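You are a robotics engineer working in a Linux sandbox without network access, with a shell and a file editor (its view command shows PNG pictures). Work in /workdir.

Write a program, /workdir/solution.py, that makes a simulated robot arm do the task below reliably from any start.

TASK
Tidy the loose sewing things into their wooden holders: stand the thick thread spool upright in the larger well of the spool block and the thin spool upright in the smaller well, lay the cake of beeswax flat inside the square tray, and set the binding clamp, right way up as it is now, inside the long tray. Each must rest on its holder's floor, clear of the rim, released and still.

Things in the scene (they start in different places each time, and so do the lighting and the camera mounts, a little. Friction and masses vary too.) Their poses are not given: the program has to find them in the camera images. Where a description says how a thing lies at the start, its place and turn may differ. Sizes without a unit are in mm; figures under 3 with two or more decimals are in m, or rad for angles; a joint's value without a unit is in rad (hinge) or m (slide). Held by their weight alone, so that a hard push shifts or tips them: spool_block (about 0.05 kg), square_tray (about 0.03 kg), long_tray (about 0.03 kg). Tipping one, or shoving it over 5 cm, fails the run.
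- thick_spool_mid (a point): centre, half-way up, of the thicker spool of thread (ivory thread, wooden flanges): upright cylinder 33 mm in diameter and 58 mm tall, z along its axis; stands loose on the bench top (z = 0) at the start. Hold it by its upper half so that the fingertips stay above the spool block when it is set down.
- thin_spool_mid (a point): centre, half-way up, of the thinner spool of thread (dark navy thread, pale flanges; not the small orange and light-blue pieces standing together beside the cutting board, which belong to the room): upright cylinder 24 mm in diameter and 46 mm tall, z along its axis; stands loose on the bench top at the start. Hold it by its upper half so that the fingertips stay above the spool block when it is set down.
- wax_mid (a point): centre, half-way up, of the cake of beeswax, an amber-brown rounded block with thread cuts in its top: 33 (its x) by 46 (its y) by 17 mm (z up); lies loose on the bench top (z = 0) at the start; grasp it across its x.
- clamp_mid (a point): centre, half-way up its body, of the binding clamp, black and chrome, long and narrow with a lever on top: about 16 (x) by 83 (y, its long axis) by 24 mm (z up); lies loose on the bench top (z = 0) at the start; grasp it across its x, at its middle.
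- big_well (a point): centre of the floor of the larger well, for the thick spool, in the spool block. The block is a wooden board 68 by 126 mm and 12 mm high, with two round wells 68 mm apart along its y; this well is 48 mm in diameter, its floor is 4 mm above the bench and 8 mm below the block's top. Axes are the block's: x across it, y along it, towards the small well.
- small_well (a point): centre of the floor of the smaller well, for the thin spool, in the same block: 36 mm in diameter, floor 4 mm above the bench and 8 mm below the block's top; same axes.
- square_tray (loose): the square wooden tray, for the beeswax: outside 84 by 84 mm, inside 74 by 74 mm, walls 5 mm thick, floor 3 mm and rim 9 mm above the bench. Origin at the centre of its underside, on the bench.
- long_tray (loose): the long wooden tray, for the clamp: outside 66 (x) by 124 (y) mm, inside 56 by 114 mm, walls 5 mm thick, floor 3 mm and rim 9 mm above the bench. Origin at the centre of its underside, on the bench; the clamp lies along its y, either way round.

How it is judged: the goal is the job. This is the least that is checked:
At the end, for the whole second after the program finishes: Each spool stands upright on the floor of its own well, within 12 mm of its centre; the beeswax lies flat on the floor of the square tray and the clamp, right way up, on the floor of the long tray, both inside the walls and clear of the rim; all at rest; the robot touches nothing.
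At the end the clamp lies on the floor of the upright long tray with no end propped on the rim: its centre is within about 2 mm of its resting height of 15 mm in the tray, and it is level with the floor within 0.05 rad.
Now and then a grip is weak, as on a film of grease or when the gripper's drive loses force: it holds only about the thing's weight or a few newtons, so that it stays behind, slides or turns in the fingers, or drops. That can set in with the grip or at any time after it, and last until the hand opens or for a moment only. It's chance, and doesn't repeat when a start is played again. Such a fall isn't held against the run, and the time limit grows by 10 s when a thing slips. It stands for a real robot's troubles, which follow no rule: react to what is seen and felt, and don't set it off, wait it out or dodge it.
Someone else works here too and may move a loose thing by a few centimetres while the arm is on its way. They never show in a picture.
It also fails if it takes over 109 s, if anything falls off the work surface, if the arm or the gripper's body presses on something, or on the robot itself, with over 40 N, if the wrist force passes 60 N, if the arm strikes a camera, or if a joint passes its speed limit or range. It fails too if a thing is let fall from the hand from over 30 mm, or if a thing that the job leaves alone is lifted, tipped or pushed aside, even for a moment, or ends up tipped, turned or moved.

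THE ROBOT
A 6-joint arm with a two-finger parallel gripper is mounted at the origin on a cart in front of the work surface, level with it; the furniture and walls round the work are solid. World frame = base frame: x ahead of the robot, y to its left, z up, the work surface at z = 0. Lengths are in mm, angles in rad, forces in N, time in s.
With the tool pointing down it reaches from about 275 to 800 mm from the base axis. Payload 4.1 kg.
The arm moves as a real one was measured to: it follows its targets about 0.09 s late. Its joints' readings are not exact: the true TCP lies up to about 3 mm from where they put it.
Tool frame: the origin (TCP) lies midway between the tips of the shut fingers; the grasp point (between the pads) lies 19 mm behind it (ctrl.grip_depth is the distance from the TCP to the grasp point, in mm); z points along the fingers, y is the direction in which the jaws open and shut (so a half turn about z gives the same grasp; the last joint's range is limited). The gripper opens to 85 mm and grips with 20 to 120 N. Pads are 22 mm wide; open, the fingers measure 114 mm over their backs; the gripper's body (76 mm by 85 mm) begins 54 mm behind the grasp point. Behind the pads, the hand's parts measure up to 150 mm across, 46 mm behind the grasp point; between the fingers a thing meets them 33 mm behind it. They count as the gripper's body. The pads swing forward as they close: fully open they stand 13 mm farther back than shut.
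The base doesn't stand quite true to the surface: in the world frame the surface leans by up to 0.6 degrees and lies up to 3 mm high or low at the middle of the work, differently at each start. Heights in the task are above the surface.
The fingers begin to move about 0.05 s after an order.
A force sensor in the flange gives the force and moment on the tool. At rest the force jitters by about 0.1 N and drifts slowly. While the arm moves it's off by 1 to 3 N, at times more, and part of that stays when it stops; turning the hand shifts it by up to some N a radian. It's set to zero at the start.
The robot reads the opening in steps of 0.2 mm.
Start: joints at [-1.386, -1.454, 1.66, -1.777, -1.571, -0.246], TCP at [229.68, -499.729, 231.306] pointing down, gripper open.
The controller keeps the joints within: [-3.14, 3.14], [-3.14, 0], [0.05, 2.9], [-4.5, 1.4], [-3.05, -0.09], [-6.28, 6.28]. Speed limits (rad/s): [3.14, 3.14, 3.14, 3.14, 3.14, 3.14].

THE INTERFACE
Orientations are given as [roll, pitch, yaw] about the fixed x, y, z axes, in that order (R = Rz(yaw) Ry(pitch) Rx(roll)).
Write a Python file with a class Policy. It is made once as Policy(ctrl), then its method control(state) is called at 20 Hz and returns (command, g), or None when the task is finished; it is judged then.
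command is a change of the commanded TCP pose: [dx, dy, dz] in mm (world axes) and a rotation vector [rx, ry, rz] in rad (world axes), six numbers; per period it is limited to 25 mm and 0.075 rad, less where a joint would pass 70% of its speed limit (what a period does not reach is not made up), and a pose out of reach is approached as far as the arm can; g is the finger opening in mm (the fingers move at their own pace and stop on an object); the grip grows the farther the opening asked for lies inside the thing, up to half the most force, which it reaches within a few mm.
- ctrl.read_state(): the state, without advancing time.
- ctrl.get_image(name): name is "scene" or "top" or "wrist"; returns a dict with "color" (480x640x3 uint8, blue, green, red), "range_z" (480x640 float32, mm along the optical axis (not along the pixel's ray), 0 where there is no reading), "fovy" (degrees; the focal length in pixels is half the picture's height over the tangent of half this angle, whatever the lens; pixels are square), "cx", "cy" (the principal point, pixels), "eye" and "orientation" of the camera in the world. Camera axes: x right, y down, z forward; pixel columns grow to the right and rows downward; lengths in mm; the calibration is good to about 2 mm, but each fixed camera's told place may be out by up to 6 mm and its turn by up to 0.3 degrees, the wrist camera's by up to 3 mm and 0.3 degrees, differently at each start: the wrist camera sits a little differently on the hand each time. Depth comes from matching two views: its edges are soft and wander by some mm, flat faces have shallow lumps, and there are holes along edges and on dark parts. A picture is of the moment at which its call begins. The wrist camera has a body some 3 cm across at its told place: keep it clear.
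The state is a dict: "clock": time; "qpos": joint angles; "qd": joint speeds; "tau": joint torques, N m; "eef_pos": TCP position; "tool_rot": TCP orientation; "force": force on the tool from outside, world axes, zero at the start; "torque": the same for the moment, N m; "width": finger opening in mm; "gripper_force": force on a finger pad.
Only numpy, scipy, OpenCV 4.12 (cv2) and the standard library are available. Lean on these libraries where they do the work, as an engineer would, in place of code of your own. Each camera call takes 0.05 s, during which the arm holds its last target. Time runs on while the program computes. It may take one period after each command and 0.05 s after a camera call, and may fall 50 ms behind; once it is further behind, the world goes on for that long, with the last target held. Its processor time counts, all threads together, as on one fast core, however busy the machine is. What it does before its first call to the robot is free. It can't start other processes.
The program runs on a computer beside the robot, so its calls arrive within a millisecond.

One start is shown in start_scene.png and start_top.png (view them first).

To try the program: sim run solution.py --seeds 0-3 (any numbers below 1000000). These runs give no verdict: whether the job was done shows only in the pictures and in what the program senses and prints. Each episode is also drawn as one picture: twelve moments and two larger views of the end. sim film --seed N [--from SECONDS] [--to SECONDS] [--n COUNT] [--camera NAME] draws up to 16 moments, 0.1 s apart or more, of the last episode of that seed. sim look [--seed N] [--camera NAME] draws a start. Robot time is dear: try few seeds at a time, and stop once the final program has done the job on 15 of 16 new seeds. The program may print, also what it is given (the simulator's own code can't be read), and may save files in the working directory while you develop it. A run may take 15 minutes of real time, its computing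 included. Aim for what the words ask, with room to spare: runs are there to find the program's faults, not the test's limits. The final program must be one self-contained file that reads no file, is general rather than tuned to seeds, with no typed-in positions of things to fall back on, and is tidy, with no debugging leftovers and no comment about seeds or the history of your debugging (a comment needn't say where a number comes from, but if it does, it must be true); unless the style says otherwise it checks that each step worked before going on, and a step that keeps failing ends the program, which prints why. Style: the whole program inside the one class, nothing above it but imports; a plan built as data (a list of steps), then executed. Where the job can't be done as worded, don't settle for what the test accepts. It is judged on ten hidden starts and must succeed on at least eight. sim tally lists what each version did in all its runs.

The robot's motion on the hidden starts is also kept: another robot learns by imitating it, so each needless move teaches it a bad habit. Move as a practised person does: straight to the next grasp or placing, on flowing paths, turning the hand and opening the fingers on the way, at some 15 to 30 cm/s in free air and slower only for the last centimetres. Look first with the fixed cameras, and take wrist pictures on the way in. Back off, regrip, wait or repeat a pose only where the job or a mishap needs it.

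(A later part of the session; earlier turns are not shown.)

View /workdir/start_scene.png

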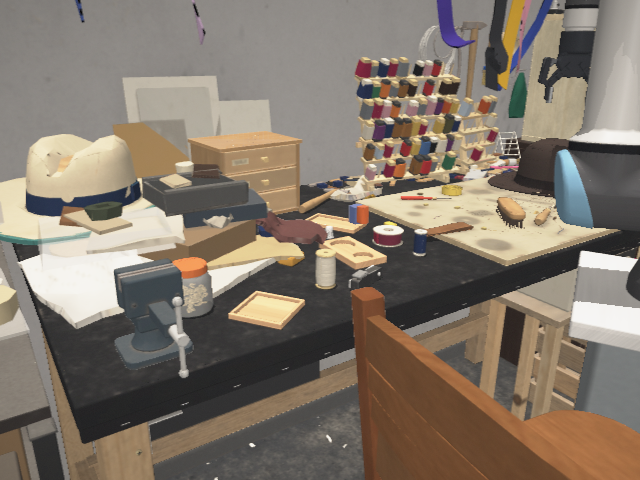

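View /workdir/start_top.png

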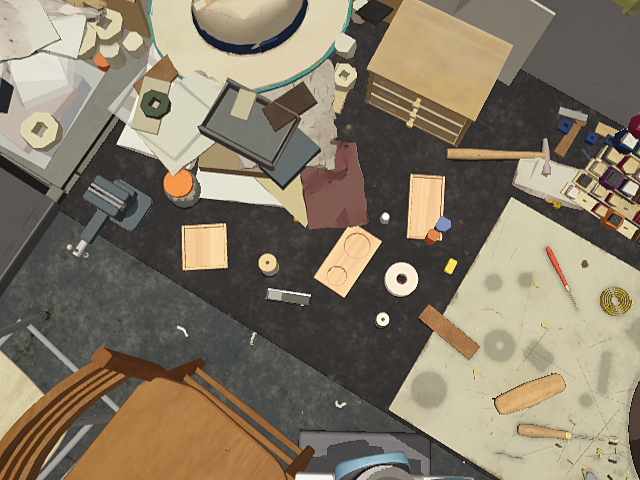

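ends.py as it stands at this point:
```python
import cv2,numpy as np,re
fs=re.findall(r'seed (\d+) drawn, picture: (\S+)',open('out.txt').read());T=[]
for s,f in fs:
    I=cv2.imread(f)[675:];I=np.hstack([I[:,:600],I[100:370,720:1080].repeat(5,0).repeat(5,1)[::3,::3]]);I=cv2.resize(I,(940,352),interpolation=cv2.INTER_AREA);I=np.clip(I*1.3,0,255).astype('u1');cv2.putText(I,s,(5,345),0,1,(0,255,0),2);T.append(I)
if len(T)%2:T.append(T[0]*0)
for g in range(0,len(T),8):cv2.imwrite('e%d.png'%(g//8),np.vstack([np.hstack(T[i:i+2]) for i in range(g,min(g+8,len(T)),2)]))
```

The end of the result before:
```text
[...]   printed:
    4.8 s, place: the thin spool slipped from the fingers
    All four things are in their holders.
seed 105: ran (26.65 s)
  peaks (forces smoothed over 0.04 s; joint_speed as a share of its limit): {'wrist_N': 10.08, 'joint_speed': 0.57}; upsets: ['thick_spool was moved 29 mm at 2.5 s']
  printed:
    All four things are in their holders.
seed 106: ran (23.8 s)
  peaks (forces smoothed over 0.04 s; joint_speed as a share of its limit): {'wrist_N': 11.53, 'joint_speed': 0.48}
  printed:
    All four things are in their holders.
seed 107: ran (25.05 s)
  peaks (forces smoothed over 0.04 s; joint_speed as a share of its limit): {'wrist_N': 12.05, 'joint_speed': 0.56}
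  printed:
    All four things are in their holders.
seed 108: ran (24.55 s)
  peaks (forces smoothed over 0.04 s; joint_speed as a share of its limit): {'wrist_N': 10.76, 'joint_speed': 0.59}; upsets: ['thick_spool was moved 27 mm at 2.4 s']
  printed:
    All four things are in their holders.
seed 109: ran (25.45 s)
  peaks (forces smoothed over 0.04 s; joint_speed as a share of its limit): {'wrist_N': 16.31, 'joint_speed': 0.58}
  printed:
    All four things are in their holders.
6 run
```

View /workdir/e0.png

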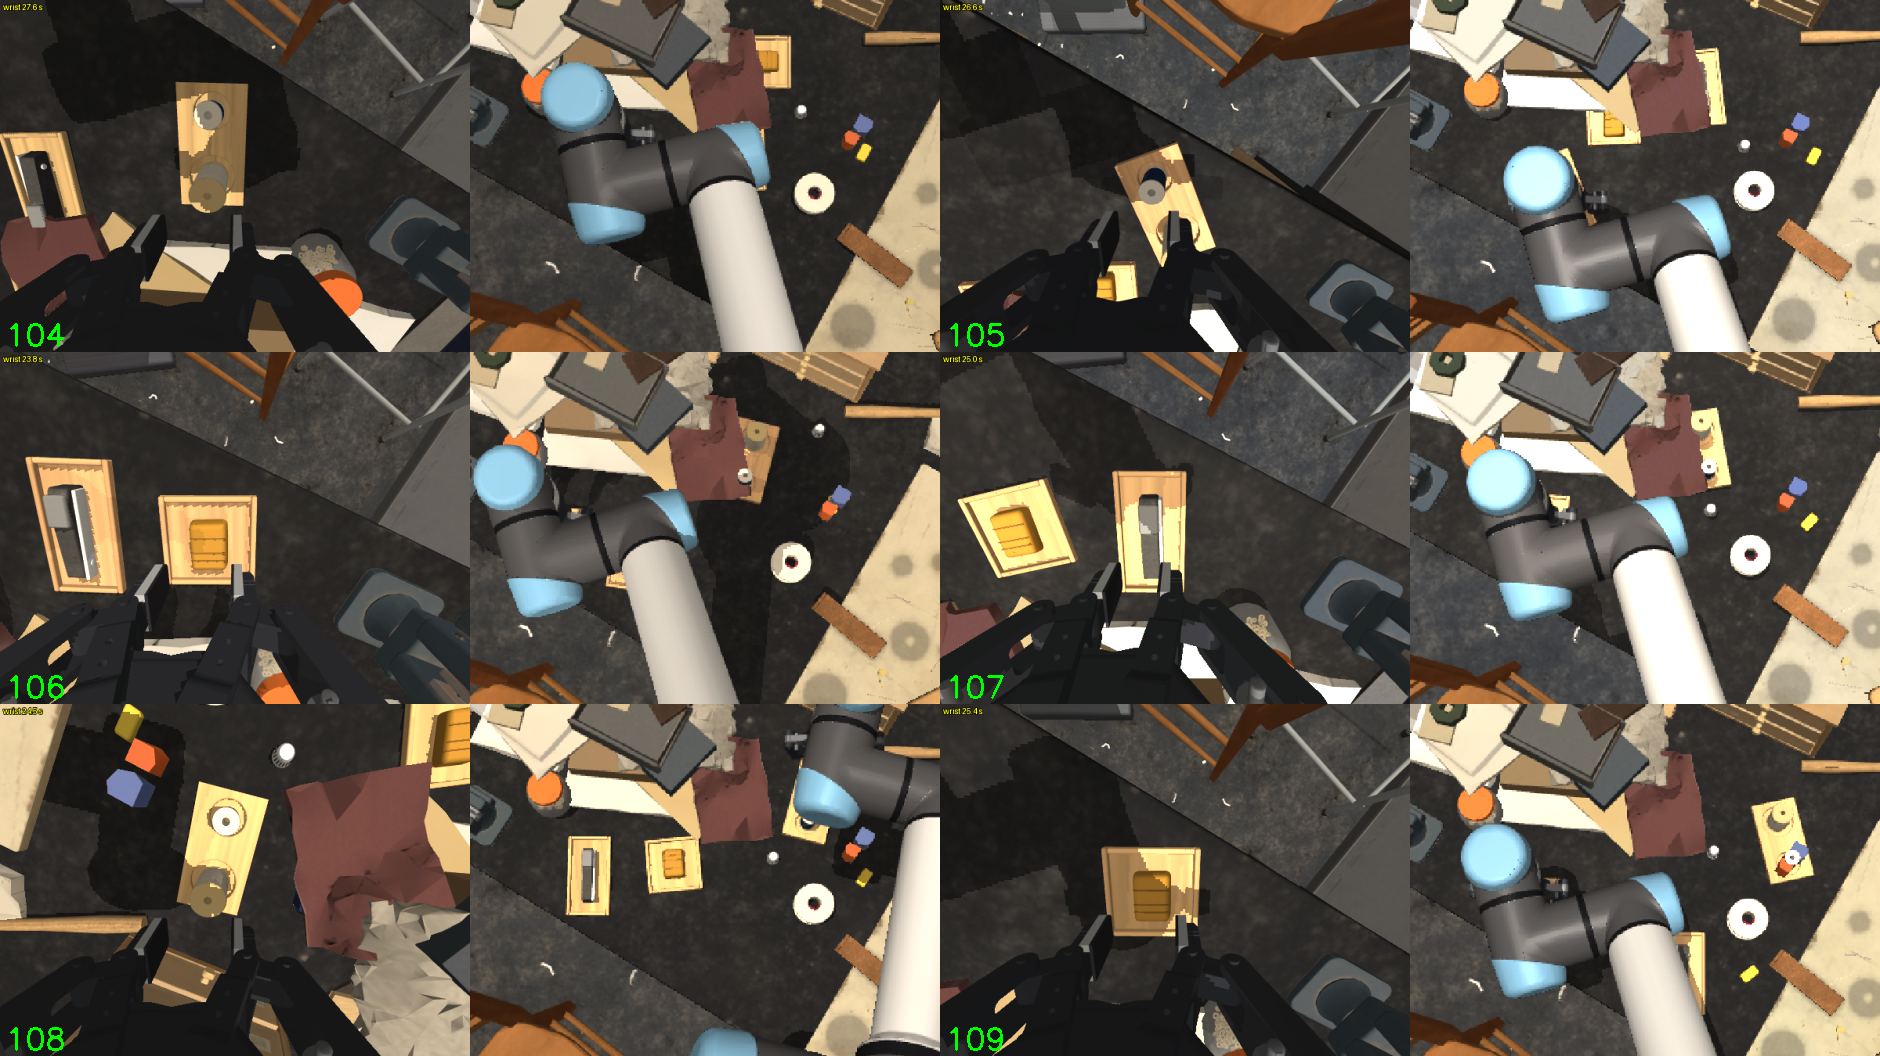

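```bash
cd /workdir && grep drawn out.txt; sim film --seed 105 --from 19 --to 26.6 --n 16 --camera wrist
```

```text
seed 104 drawn, picture: /workdir/pics/film_55_104.png
seed 105 drawn, picture: /workdir/pics/film_55_105.png
seed 106 drawn, picture: /workdir/pics/film_55_106.png
seed 107 drawn, picture: /workdir/pics/film_55_107.png
seed 108 drawn, picture: /workdir/pics/film_55_108.png
seed 109 drawn, picture: /workdir/pics/film_55_109.png
picture: /workdir/pics/part_3_105.png
```

View /workdir/pics/part_3_105.png

View /workdir/pics/film_55_105.png

View /workdir/pics/film_55_104.png

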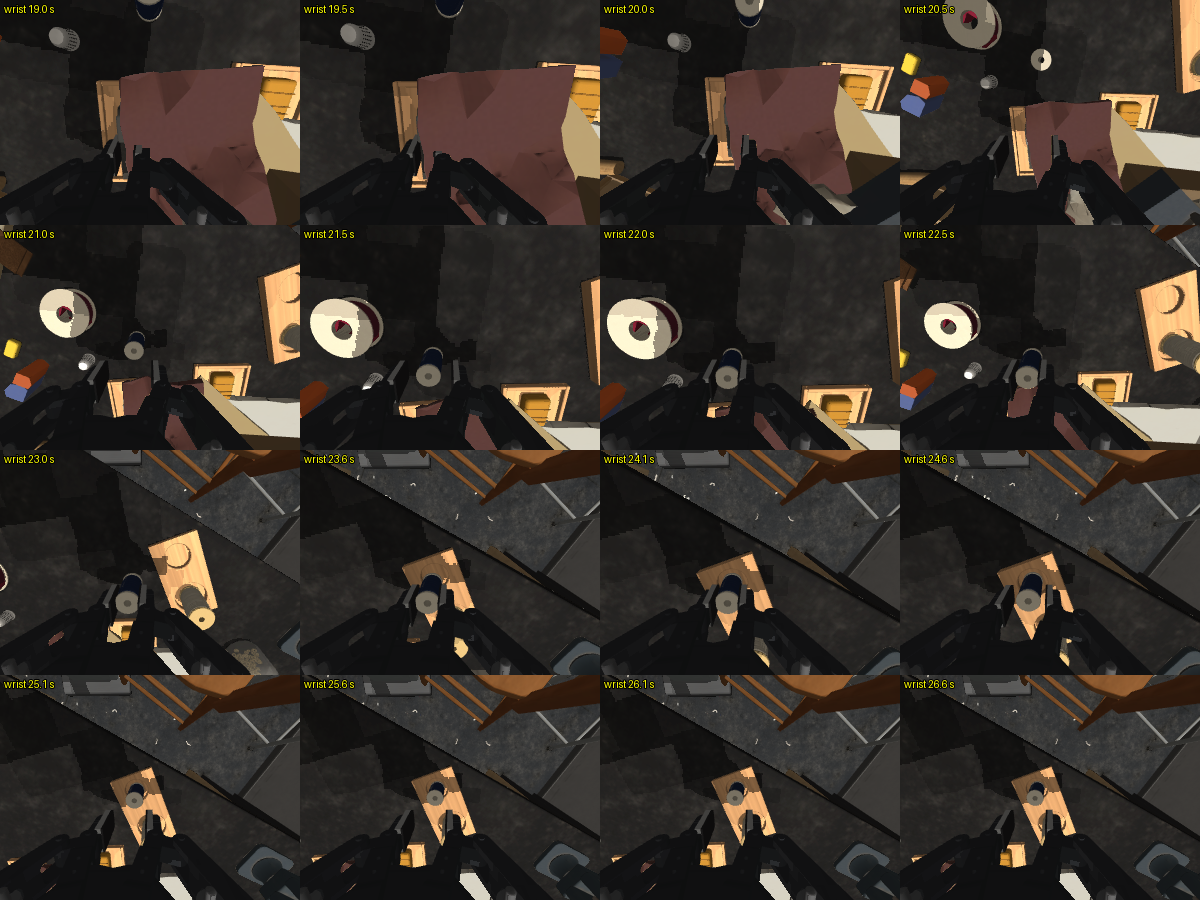

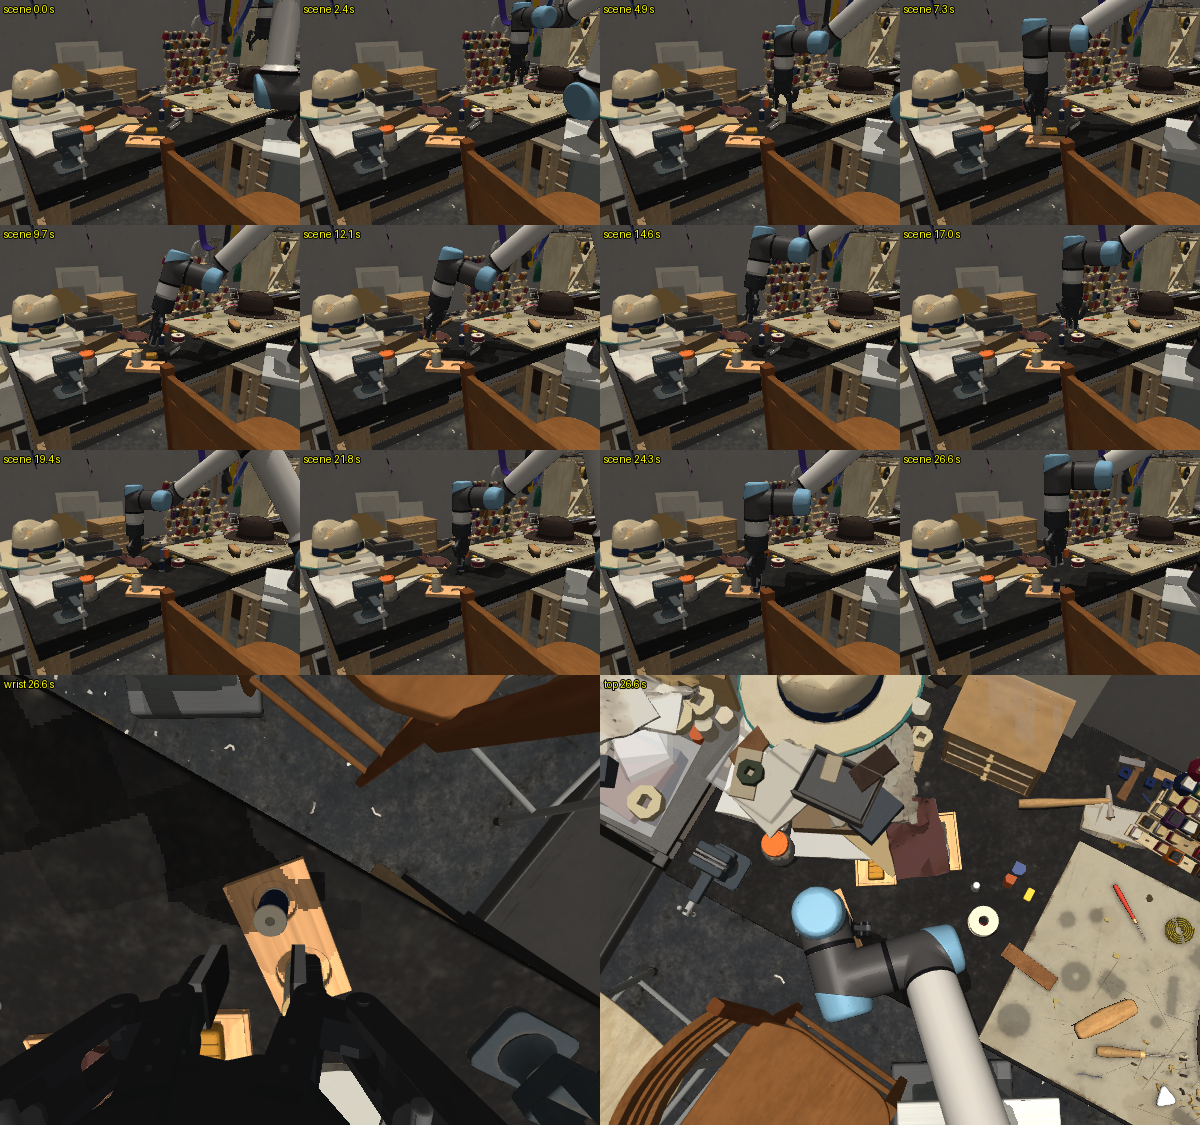

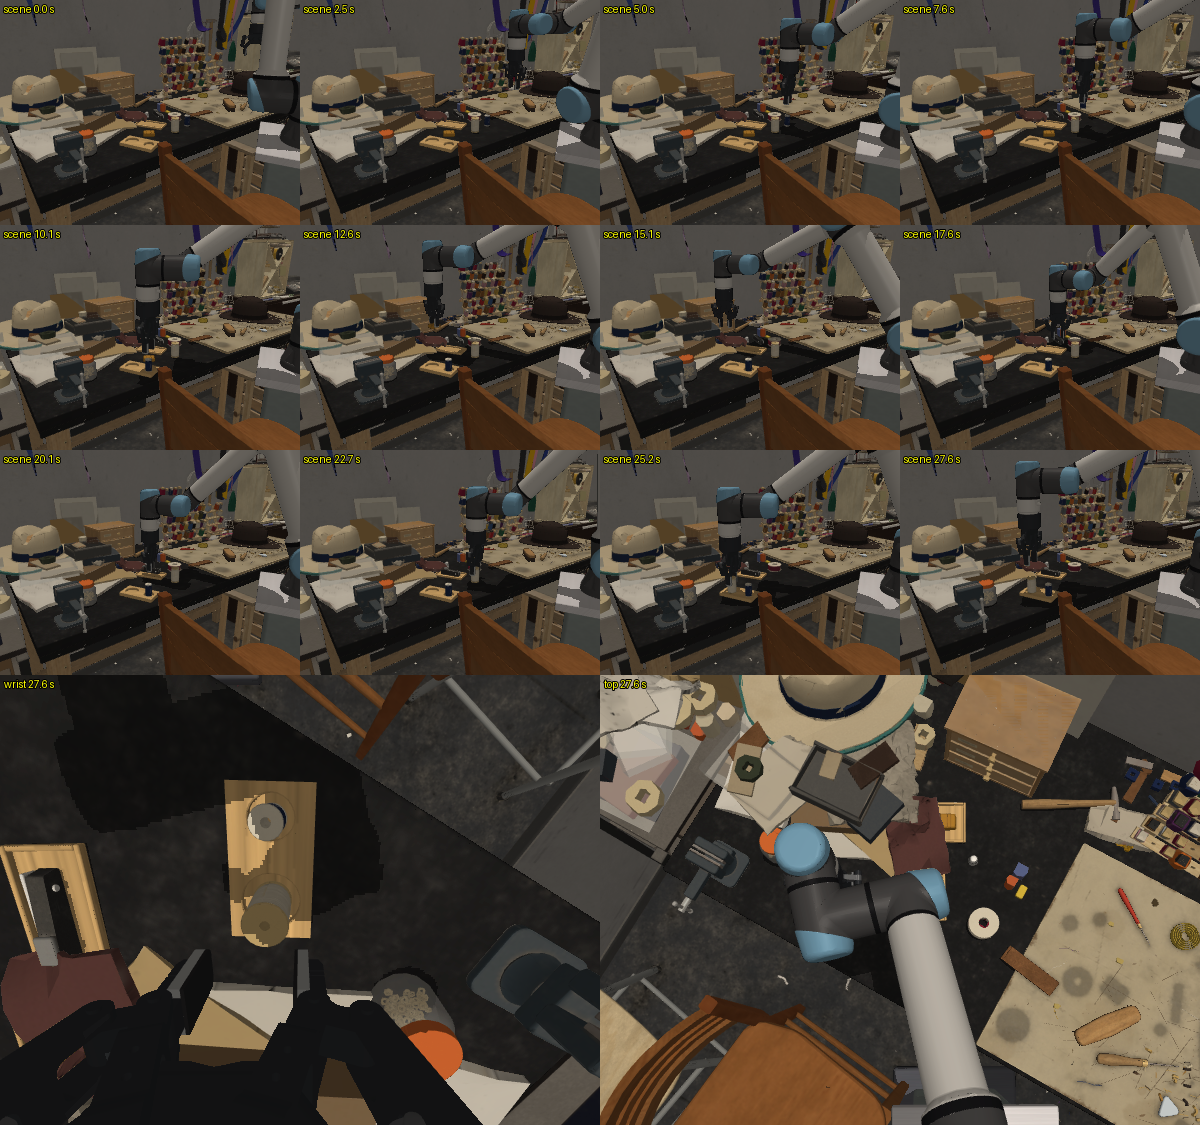

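```bash
cd /workdir && sim run solution.py --seeds 110-115 > out.txt 2>&1; cat out.txt; python3 ends.py
```

View /workdir/e0.png

```text
seed 110: ran (25.15 s)
  peaks (forces smoothed over 0.04 s; joint_speed as a share of its limit): {'wrist_N': 22.74, 'joint_speed': 0.55}
  printed:
    All four things are in their holders.
seed 111: ran (24.95 s)
  peaks (forces smoothed over 0.04 s; joint_speed as a share of its limit): {'wrist_N': 10.65, 'joint_speed': 0.58}
  printed:
    All four things are in their holders.
seed 112: ran (26.9 s)
  peaks (forces smoothed over 0.04 s; joint_speed as a share of its limit): {'wrist_N': 10.43, 'joint_speed': 0.52}
  printed:
    23.5 s, check: the clamp is off its seat
    All four things are in their holders.
seed 113: ran (23.85 s)
  peaks (forces smoothed over 0.04 s; joint_speed as a share of its limit): {'wrist_N': 11.24, 'joint_speed': 0.54}
  printed:
    All four things are in their holders.
seed 114: ran (27.5 s)
  peaks (forces smoothed over 0.04 s; joint_speed as a share of its limit): {'wrist_N': 7.45, 'joint_speed': 0.68}
  printed:
    All four things are in their holders.
seed 115: ran (27.0 s)
  peaks (forces smoothed over 0.04 s; joint_speed as a share of its limit): {'wrist_N': 10.46, 'joint_speed': 0.58}
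  printed:
    19.6 s, place: the wax slipped from the fingers
    All four things are in their holders.
seed 110 drawn, picture: /workdir/pics/film_61_110.png
seed 111 drawn, picture: /workdir/pics/film_61_111.png
seed 112 drawn, picture: /workdir/pics/film_61_112.png
seed 113 drawn, picture: /workdir/pics/film_61_113.png
seed 114 drawn, picture: /workdir/pics/film_61_114.png
seed 115 drawn, picture: /workdir/pics/film_61_115.png
6 run
```

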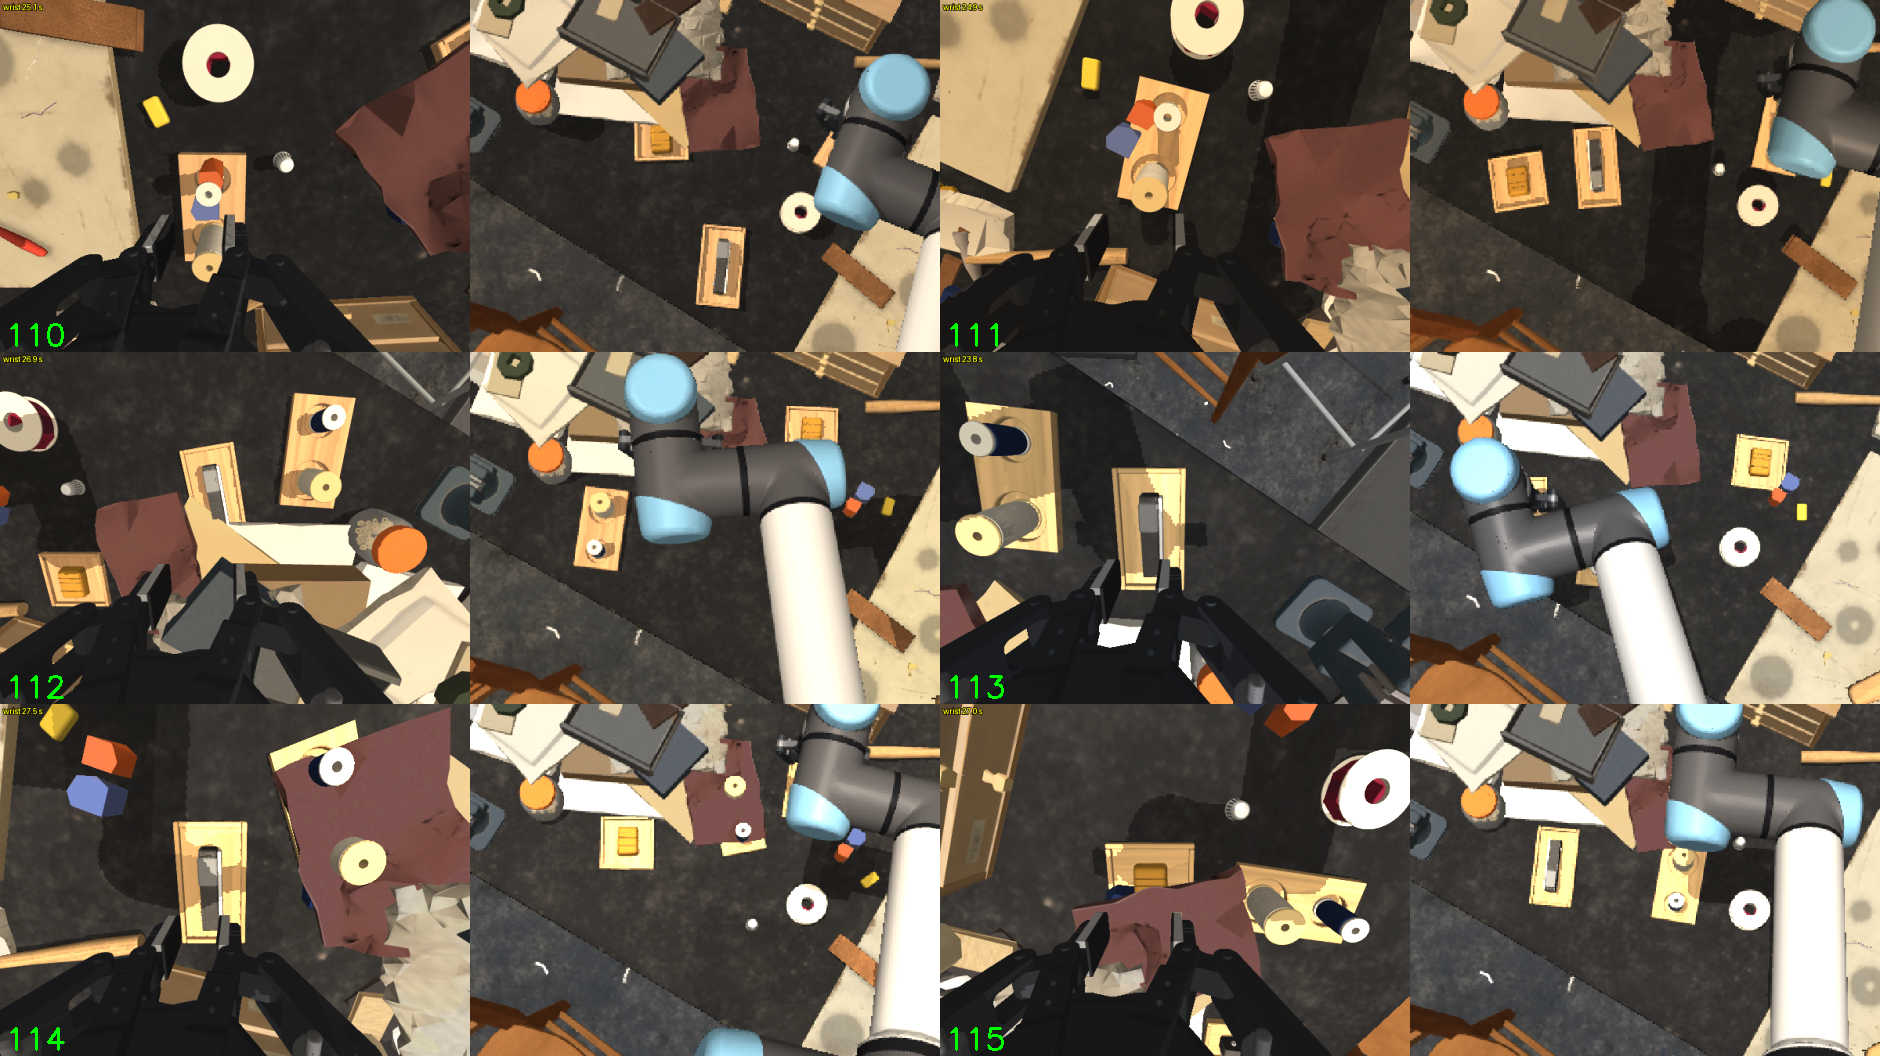

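```bash
cd /workdir && sim film --seed 112 --from 15 --to 26 --n 16 --camera wrist; sim film --seed 115 --from 18.2 --to 23 --n 16 --camera wrist; sim tally | tail -1; sed -n 560,790p solution.py
```

View /workdir/pics/film_61_112.png

```text
picture: /workdir/pics/part_4_112.png
picture: /workdir/pics/part_5_115.png
version 11, solution.py as it stands: 16 runs, on seeds 100-115; peak wrist force 23 N, highest fall 1 mm, largest shift of a thing to be left alone 0 mm
            needs.append((under * z[near]).max(axis=1, initial=0) - above)
        return np.max(needs, axis=0) + self.MARGIN

    def steer(self):
        """One period of an arch to the goal, with speed and acceleration limited."""
        goal = self.goal
        if goal is None:
            return np.zeros(6)
        lever = self.SPEED / self.TURN_RATE
        way = np.append(goal.position[:2] - self.position[:2], lever * (goal.angles - self.angles))
        length = max(np.linalg.norm(way[:2]), np.linalg.norm(way[2:]), 1e-6)
        goal.entered = goal.entered or (goal.enter and self.distance_to_goal() < 4)

        height, run = goal.position[2], length
        if not goal.entered:
            shares = np.linspace(0, 1, int(min(length / 12, 24)) + 2)
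            needs = self.safe_heights(self.position[:2] + np.outer(shares, way[:2]),
                                      self.angles + np.outer(shares, way[2:] / lever))
            if self.position[2] < self.lift_to:
                needs[0] = max(needs[0], self.lift_to + self.MARGIN / 2)
            else:
                self.lift_to = 0.0
            height = max(height, needs.max() + min(0.4 * length, 20))
            blocked = np.flatnonzero(needs > self.position[2] + self.MARGIN / 2)
            if len(blocked):
                run = length * shares[max(blocked[0] - 1, 0)]

        top_speed = self.SPEED * np.clip(3.0 - 1.1 * np.abs(self.state["qd"]).max(), 0.6, 1)
        change = way / length * min(top_speed, self.braking_speed(run)) - self.velocity
        size = max(np.linalg.norm(change[:2]), np.linalg.norm(change[2:]), 1e-6)
        self.velocity += change * min(1, self.ACCEL * self.DT / size)

        rise = height - self.position[2]
        speed = min(0.75 * self.SPEED, self.braking_speed(abs(rise)))
        if rise < 0 and goal.entered and goal.creep:
            creep = self.TOUCH_SPEED if self.held and -rise < 4.5 else self.CREEP_SPEED
            speed = min(speed, max(creep, self.braking_speed(max(-rise - goal.creep, 0))))
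        elif rise < 0 and length > 60:
            speed = min(speed, max(-rise * self.SPEED / (length - 30), 20))
        self.climb += np.clip(np.sign(rise) * speed - self.climb, -self.ACCEL * self.DT, self.ACCEL * self.DT)

        shift = np.append(self.velocity[:2], self.climb) * self.DT
        angles = self.angles + self.velocity[2:] / lever * self.DT
        turn = (self.rotation(angles) * self.rotation(self.angles).inv()).as_rotvec()
        self.position, self.angles = self.position + shift, angles
        return np.append(shift, turn)

    # ------------------------------------------------------------------ obstacles

    def map_scenery(self):
        """Lists the raised spots that the top camera sees, and finds the cloth among them."""
        view = self.top
        points = self.cloud(view, 3).reshape(-1, 3)
        height = view.height[::3, ::3].ravel()
        cloth = self.coloured(view, "cloth")[::3, ::3].ravel() & (height > 20) & (height < 75)
        near = (view.depth[::3, ::3].ravel() > 0) & (np.hypot(points[:, 0], points[:, 1]) < self.REACH + 130)
        keep = near & (height > 7) & (height < 220) & (points[:, 0] > self.AREA[0][0])
        self.cloth = np.median(points[cloth & keep, :2], axis=0)
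        kinds = np.select([cloth, height < 35, height < 108], [self.CLOTH, self.LOW, self.TALL], self.STACK)
        self.scenery = np.column_stack([points, kinds])[keep]

    def map_open_bench(self):
        """Marks where a loose thing can lie: within reach, on the bench, off the cutting board."""
        xs, ys = (np.arange(low, high, 4.0) for low, high in self.AREA)

        def grown(mask, radius, operation=cv2.MORPH_DILATE):
            disc = cv2.getStructuringElement(cv2.MORPH_ELLIPSE, (radius // 2 | 1,) * 2)
            return cv2.morphologyEx(mask.astype(np.uint8), operation, disc, borderValue=0) > 0

        height = self.probe(self.top, xs, ys, 10)[0]
        middle = grown(grown((height > 5) & (height < 35), 6, cv2.MORPH_CLOSE), 50, cv2.MORPH_OPEN)
        _, labels = cv2.connectedComponents((middle | ((height > 7) & (height < 15))).astype(np.uint8))
        board = np.isin(labels, labels[middle]) & grown(middle, 70)
        self.open_bench = ~board & grown(height > -30, 12) & (np.hypot(xs[:, None], ys) < self.REACH)
        self.stacks = grown(self.probe(self.top, xs, ys, 80)[0] > 75, 12)

    def may_lie_at(self, thing, x, y):
        """Flat holders may reach under the stacks; items do not."""
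        (x0, x1), (y0, y1) = self.AREA
        spot = (np.clip(x, x0, x1 - 1) - x0).astype(int) // 4, (np.clip(y, y0, y1 - 1) - y0).astype(int) // 4
        free = self.open_bench[spot] & (x > x0) & (y > y0) & (y < y1)
        return free if thing.floor else free & ~self.stacks[spot]

    def forget_in_scenery(self, thing):
        """Leaves a found thing out of the scenery: from now on its model stands for it."""
        own = self.outline(thing, *self.local(thing.pose, *self.scenery[:, :2].T)) < 6
        own &= (self.scenery[:, 2] < thing.size[2] + 9) & (self.scenery[:, 3] != self.CLOTH)
        self.scenery = self.scenery[~own]

    def model_points(self, thing):
        along, across = np.meshgrid(*[np.linspace(-s / 2, s / 2, int(s / 5) + 2) for s in thing.size[:2]])
        inside = self.outline(thing, along, across) < 1
        spots = (thing.pose[:2] + np.outer(along[inside], self.heading(thing.pose[2]))
                 + np.outer(across[inside], self.heading(thing.pose[2] + np.pi / 2)))
        top = self.bench(thing.plane, thing.pose) + thing.base + thing.size[2]
        return np.column_stack([spots, np.tile([top, self.LOW if top < 35 else self.TALL], (len(spots), 1))])

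    def points_around(self, *left_out):
        return np.vstack([self.scenery] + [self.model_points(thing) for thing in self.things.values()
                                           if thing.pose is not None and all(thing is not t for t in left_out)])

    def map_obstacles(self):
        """What to fly over. Tall items still on the bench get a wide berth: they may be moved."""
        held = self.held and self.held.thing
        parts = [self.points_around(held)[:, :3]]
        ring = self.heading(np.linspace(0, 2 * np.pi, 16)).T
        for thing in self.things.values():
            if thing is not held and thing.pose is not None and not thing.placed and thing.size[2] > 40:
                parts.append(np.column_stack([thing.pose[:2] + (thing.radius + 25) * ring, [thing.size[2]] * 16]))
        self.obstacles = np.vstack(parts).T.copy()

    # ------------------------------------------------------------------ pictures

    def picture(self, camera):
        state = self.ctrl.read_state()
        image = self.ctrl.get_image(camera)
        self.period_began = time.process_time()
        wrist = camera == "wrist"
        view = SimpleNamespace(
            wrist=wrist, noise=0.7 if wrist else 2.5, blur=0.1 if wrist else 0.42,
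            masks={}, eye=np.array(image["eye"], float),
            focal=240 / np.tan(np.radians(image["fovy"]) / 2), centre=(image["cx"], image["cy"]),
            axes=Rotation.from_euler("xyz", image["orientation"]).as_matrix(),
            depth=cv2.medianBlur(image["range_z"], 3 if wrist else 5),
            hsv=cv2.cvtColor(image["color"], cv2.COLOR_BGR2HSV),
            tcp=np.array(state["eef_pos"]), tool=Rotation.from_euler("xyz", state["tool_rot"]))
        if wrist:
            view.eye += view.axes @ self.camera_offset
        return view

    def look(self, camera):
        """A picture with the bench's plane fitted and each pixel's height above it."""
        view = self.picture(camera)
        points = self.cloud(view, 6)
        dark = (view.hsv[::6, ::6, 2] < 100) & (view.depth[::6, ::6] > 0) & (abs(points[..., 2]) < 15)
        points = points[dark & (np.linalg.norm(points[..., :2] - view.eye[:2], axis=-1) < 420)]
        view.plane = np.zeros(3) if self.top is None else self.top.plane
        if len(points) > 100:
            terms = np.column_stack([points[:, :2], np.ones(len(points))])
            misfit = points[:, 2] - np.median(points[:, 2])
            for band in (6, 4, 3, 2.5):
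                near = abs(misfit) < band * view.noise
                view.plane = np.linalg.lstsq(terms[near], points[near, 2], rcond=None)[0]
                misfit = points[:, 2] - self.bench(view.plane, points.T)
        slope = np.append(-view.plane[:2], 1) @ view.axes
        u, v = self.rays(view, 1)
        view.height = (view.eye[2] - self.bench(view.plane, view.eye)
                       + view.depth * (slope[0] * u + slope[1] * v + slope[2])).astype(np.float32)
        view.height[view.depth == 0] = np.nan
        if not view.wrist and self.top is not None:
            view.eye[:2] = self.top.eye[:2]
        return view

    @staticmethod
    def bench(plane, spot):
        return plane[0] * spot[0] + plane[1] * spot[1] + plane[2]

    @staticmethod
    def rays(view, stride):
        return ((np.arange(0, 640, stride) - view.centre[0]) / view.focal,
                (np.arange(0, 480, stride)[:, None] - view.centre[1]) / view.focal)

    def cloud(self, view, stride):
        u, v = self.rays(view, stride)
        depth = view.depth[::stride, ::stride]
        return cv2.transform(np.dstack([u * depth, v * depth, depth]), np.column_stack([view.axes, view.eye]))

    def coloured(self, view, colour):
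        if colour not in view.masks:
            view.masks[colour] = np.any([cv2.inRange(view.hsv, *span) for span in self.COLOURS[colour]], axis=0)
            if colour == "wood" and not view.wrist:
                view.masks[colour] &= view.hsv[..., 2] > 115  # its depth cannot tell glare from wood
        return view.masks[colour]

    def calibrate_wrist_camera(self):
        """Corrects the wrist camera's told place by where it sees the open finger pads."""
        view = self.picture("wrist")
        points = self.cloud(view, 1)[(view.depth > 0) & (view.depth < 170)]
        x, y, z = view.tool.inv().apply(points - view.tcp).T
        half, pad = self.state["width"] / 2, (z > -45) & (z < -22)
        face = pad & (x > -7) & (x < 3) & (abs(y + half) < 5)
        if face.sum() < 30:
            return
        dy = -half - np.median(y[face])
        edge = pad & (x > 6) & (abs(abs(y + dy) - half - 3.5) < 2)
        dx = 11 - np.median(x[edge]) if edge.sum() > 30 else 0
        self.camera_offset = view.axes.T @ view.tool.apply(np.clip([dx, dy, 0], -4, 4))

    def register(self, view):
        """Shifts all that the top camera saw into line with the first good wrist picture."""
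        if self.registered:
            return
        shifts = []
        for thing in sorted(self.things.values(), key=lambda thing: -thing.area):
            if thing.sure and len(shifts) < 4 and not any(seen.wrist for seen in thing.views):
                fit = yield from self.match(thing, [view], thing.pose)
                if fit.sure and fit.shown > 0.4 and np.linalg.norm(fit.pose[:2] - thing.pose[:2]) < 17:
                    shifts.append((yield from self.refine(thing, fit.pose, [view]))[:2] - thing.pose[:2])
        if len(shifts) >= 2:
            shift = np.median(shifts, axis=0)
            self.top.eye[:2] += shift
            self.scenery[:, :2] += shift
            for thing in self.things.values():
                if thing.pose is not None and not any(seen.wrist for seen in thing.views):
                    thing.pose[:2] += shift
            self.registered = view.tool.apply((0, 0, 1))[2] < -0.95  # a slanted look sees too little

    def probe(self, view, xs, ys, level, colour=None):
        """Follows the camera's rays through a grid at a level above the bench.

        Returns the height at which each ray ends (NaN if unknown), whether it ends on the
        colour, and how far it runs sideways per mm of height.
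        """
        x, y = xs[:, None].astype(np.float32), ys.astype(np.float32)
        dx, dy = x - np.float32(view.eye[0]), y - np.float32(view.eye[1])
        dz = self.bench(view.plane.astype(np.float32), (x, y)) + np.float32(level - view.eye[2])
        right, down, ahead = (a * dx + b * dy + c * dz for a, b, c in view.axes.T.astype(np.float32))
        scale = np.float32(view.focal) / np.maximum(ahead, 1)
        u, v = right * scale + np.float32(view.centre[0]), down * scale + np.float32(view.centre[1])
        height = cv2.remap(view.height, u, v, cv2.INTER_NEAREST, borderValue=np.nan)
        match = colour and cv2.remap(self.coloured(view, colour).view(np.uint8), u, v, cv2.INTER_NEAREST) > 0
        return height, match, np.sqrt(dx * dx + dy * dy) / abs(dz)

    # ------------------------------------------------------------------ shapes

    def make_thing(self, name, shape):
        """A thing with its state, its outline templates for every turn, and its side profiles."""
        thing = SimpleNamespace(**{"floor": 0, "wells": (), "toppled": False, "profile": None, **shape})
        thing.name, thing.pose, thing.base, thing.plane, thing.views = name, None, 0, np.zeros(3), []
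        thing.shown, thing.sure, thing.placed, thing.strayed = 0, False, False, False
        length, width, top = thing.size
```

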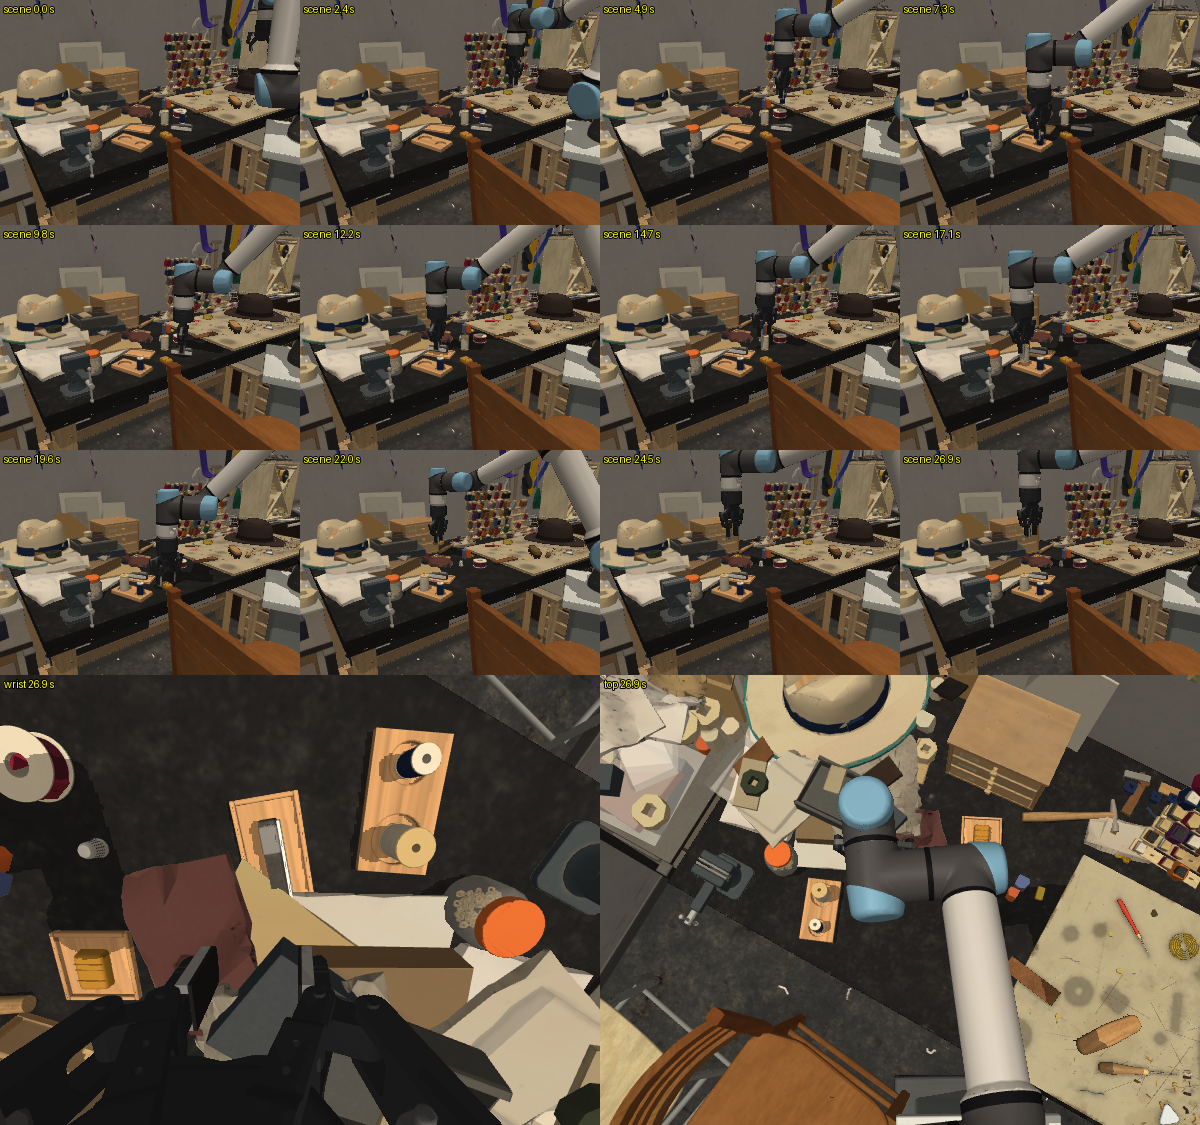

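View /workdir/pics/part_4_112.png

View /workdir/pics/part_5_115.png

View /workdir/pics/film_61_110.png

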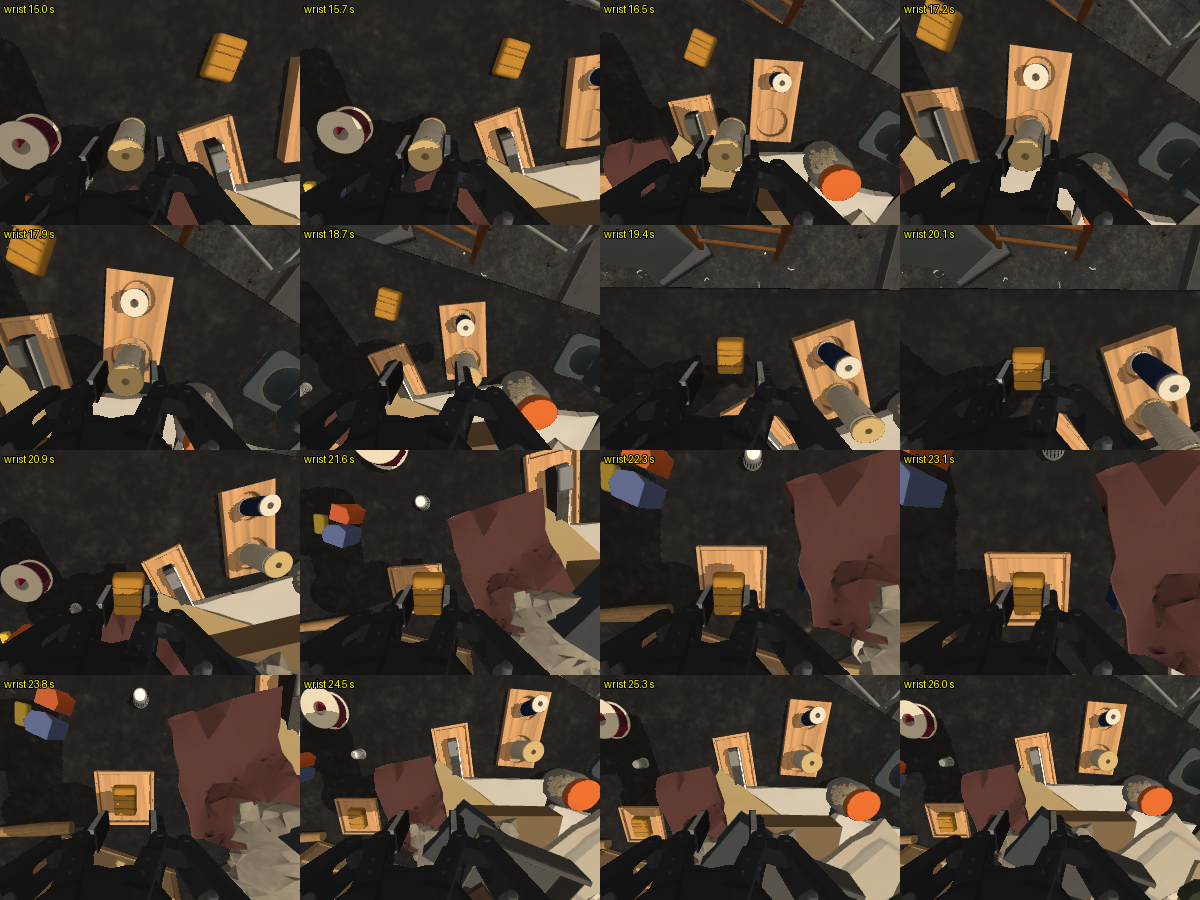

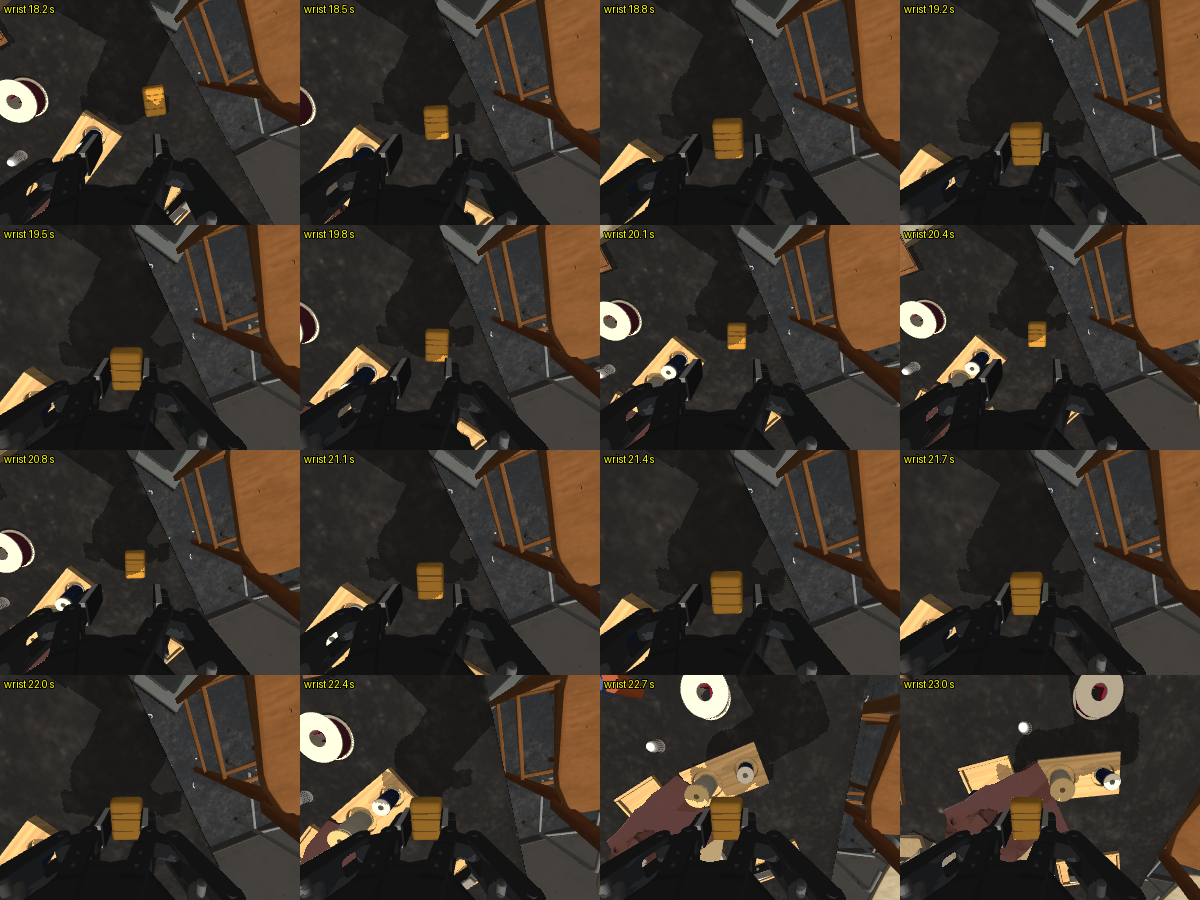

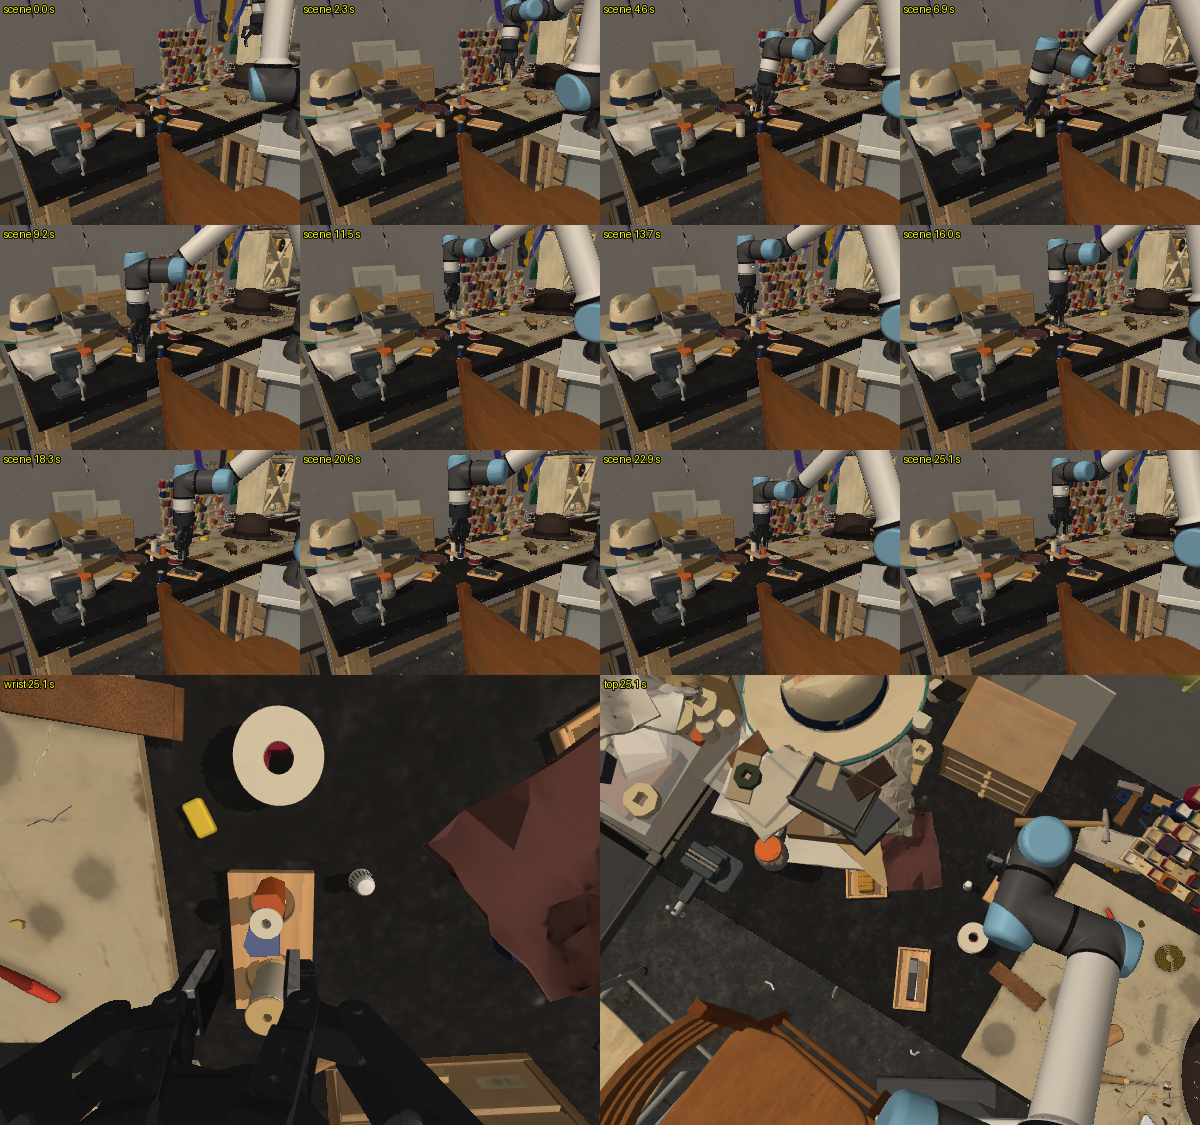

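```bash
cd /workdir && python3 - <<'E'
import ast
t=ast.parse(open('solution.py').read())
print([type(n).__name__ for n in t.body])
E
grep -n -i -E "seed|debug|open\(|TODO" solution.py; wc -l solution.py; sim tally | tail -1
```

View /workdir/pics/film_55_109.png

```text
['Import', 'Import', 'ImportFrom', 'Import', 'Import', 'ImportFrom', 'ImportFrom', 'ImportFrom', 'ClassDef']
1052 solution.py
version 11, solution.py as it stands: 16 runs, on seeds 100-115; peak wrist force 23 N, highest fall 1 mm, largest shift of a thing to be left alone 0 mm
```

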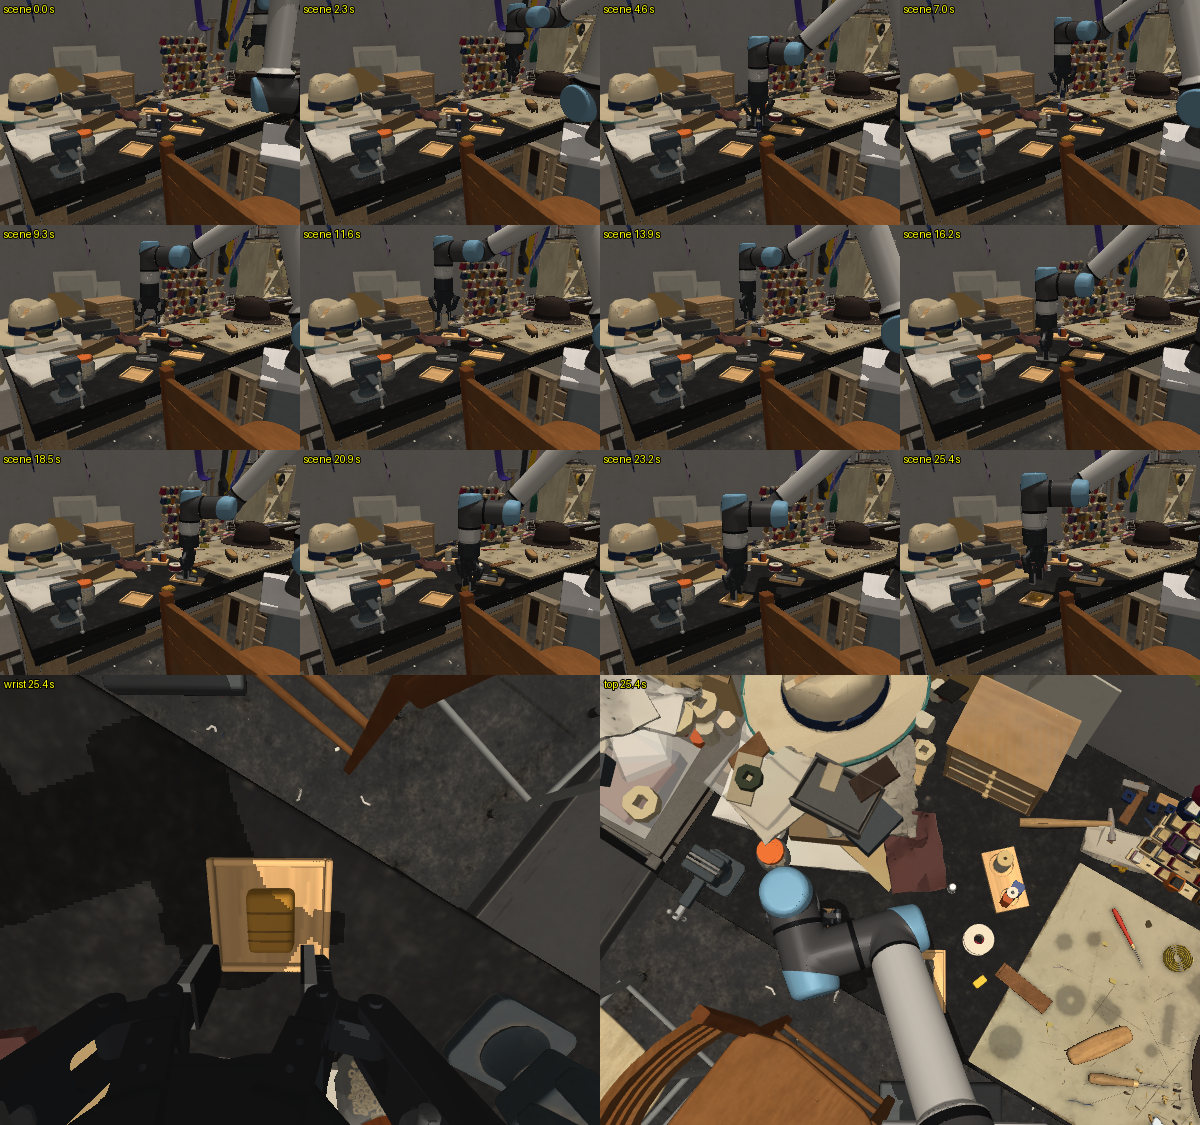

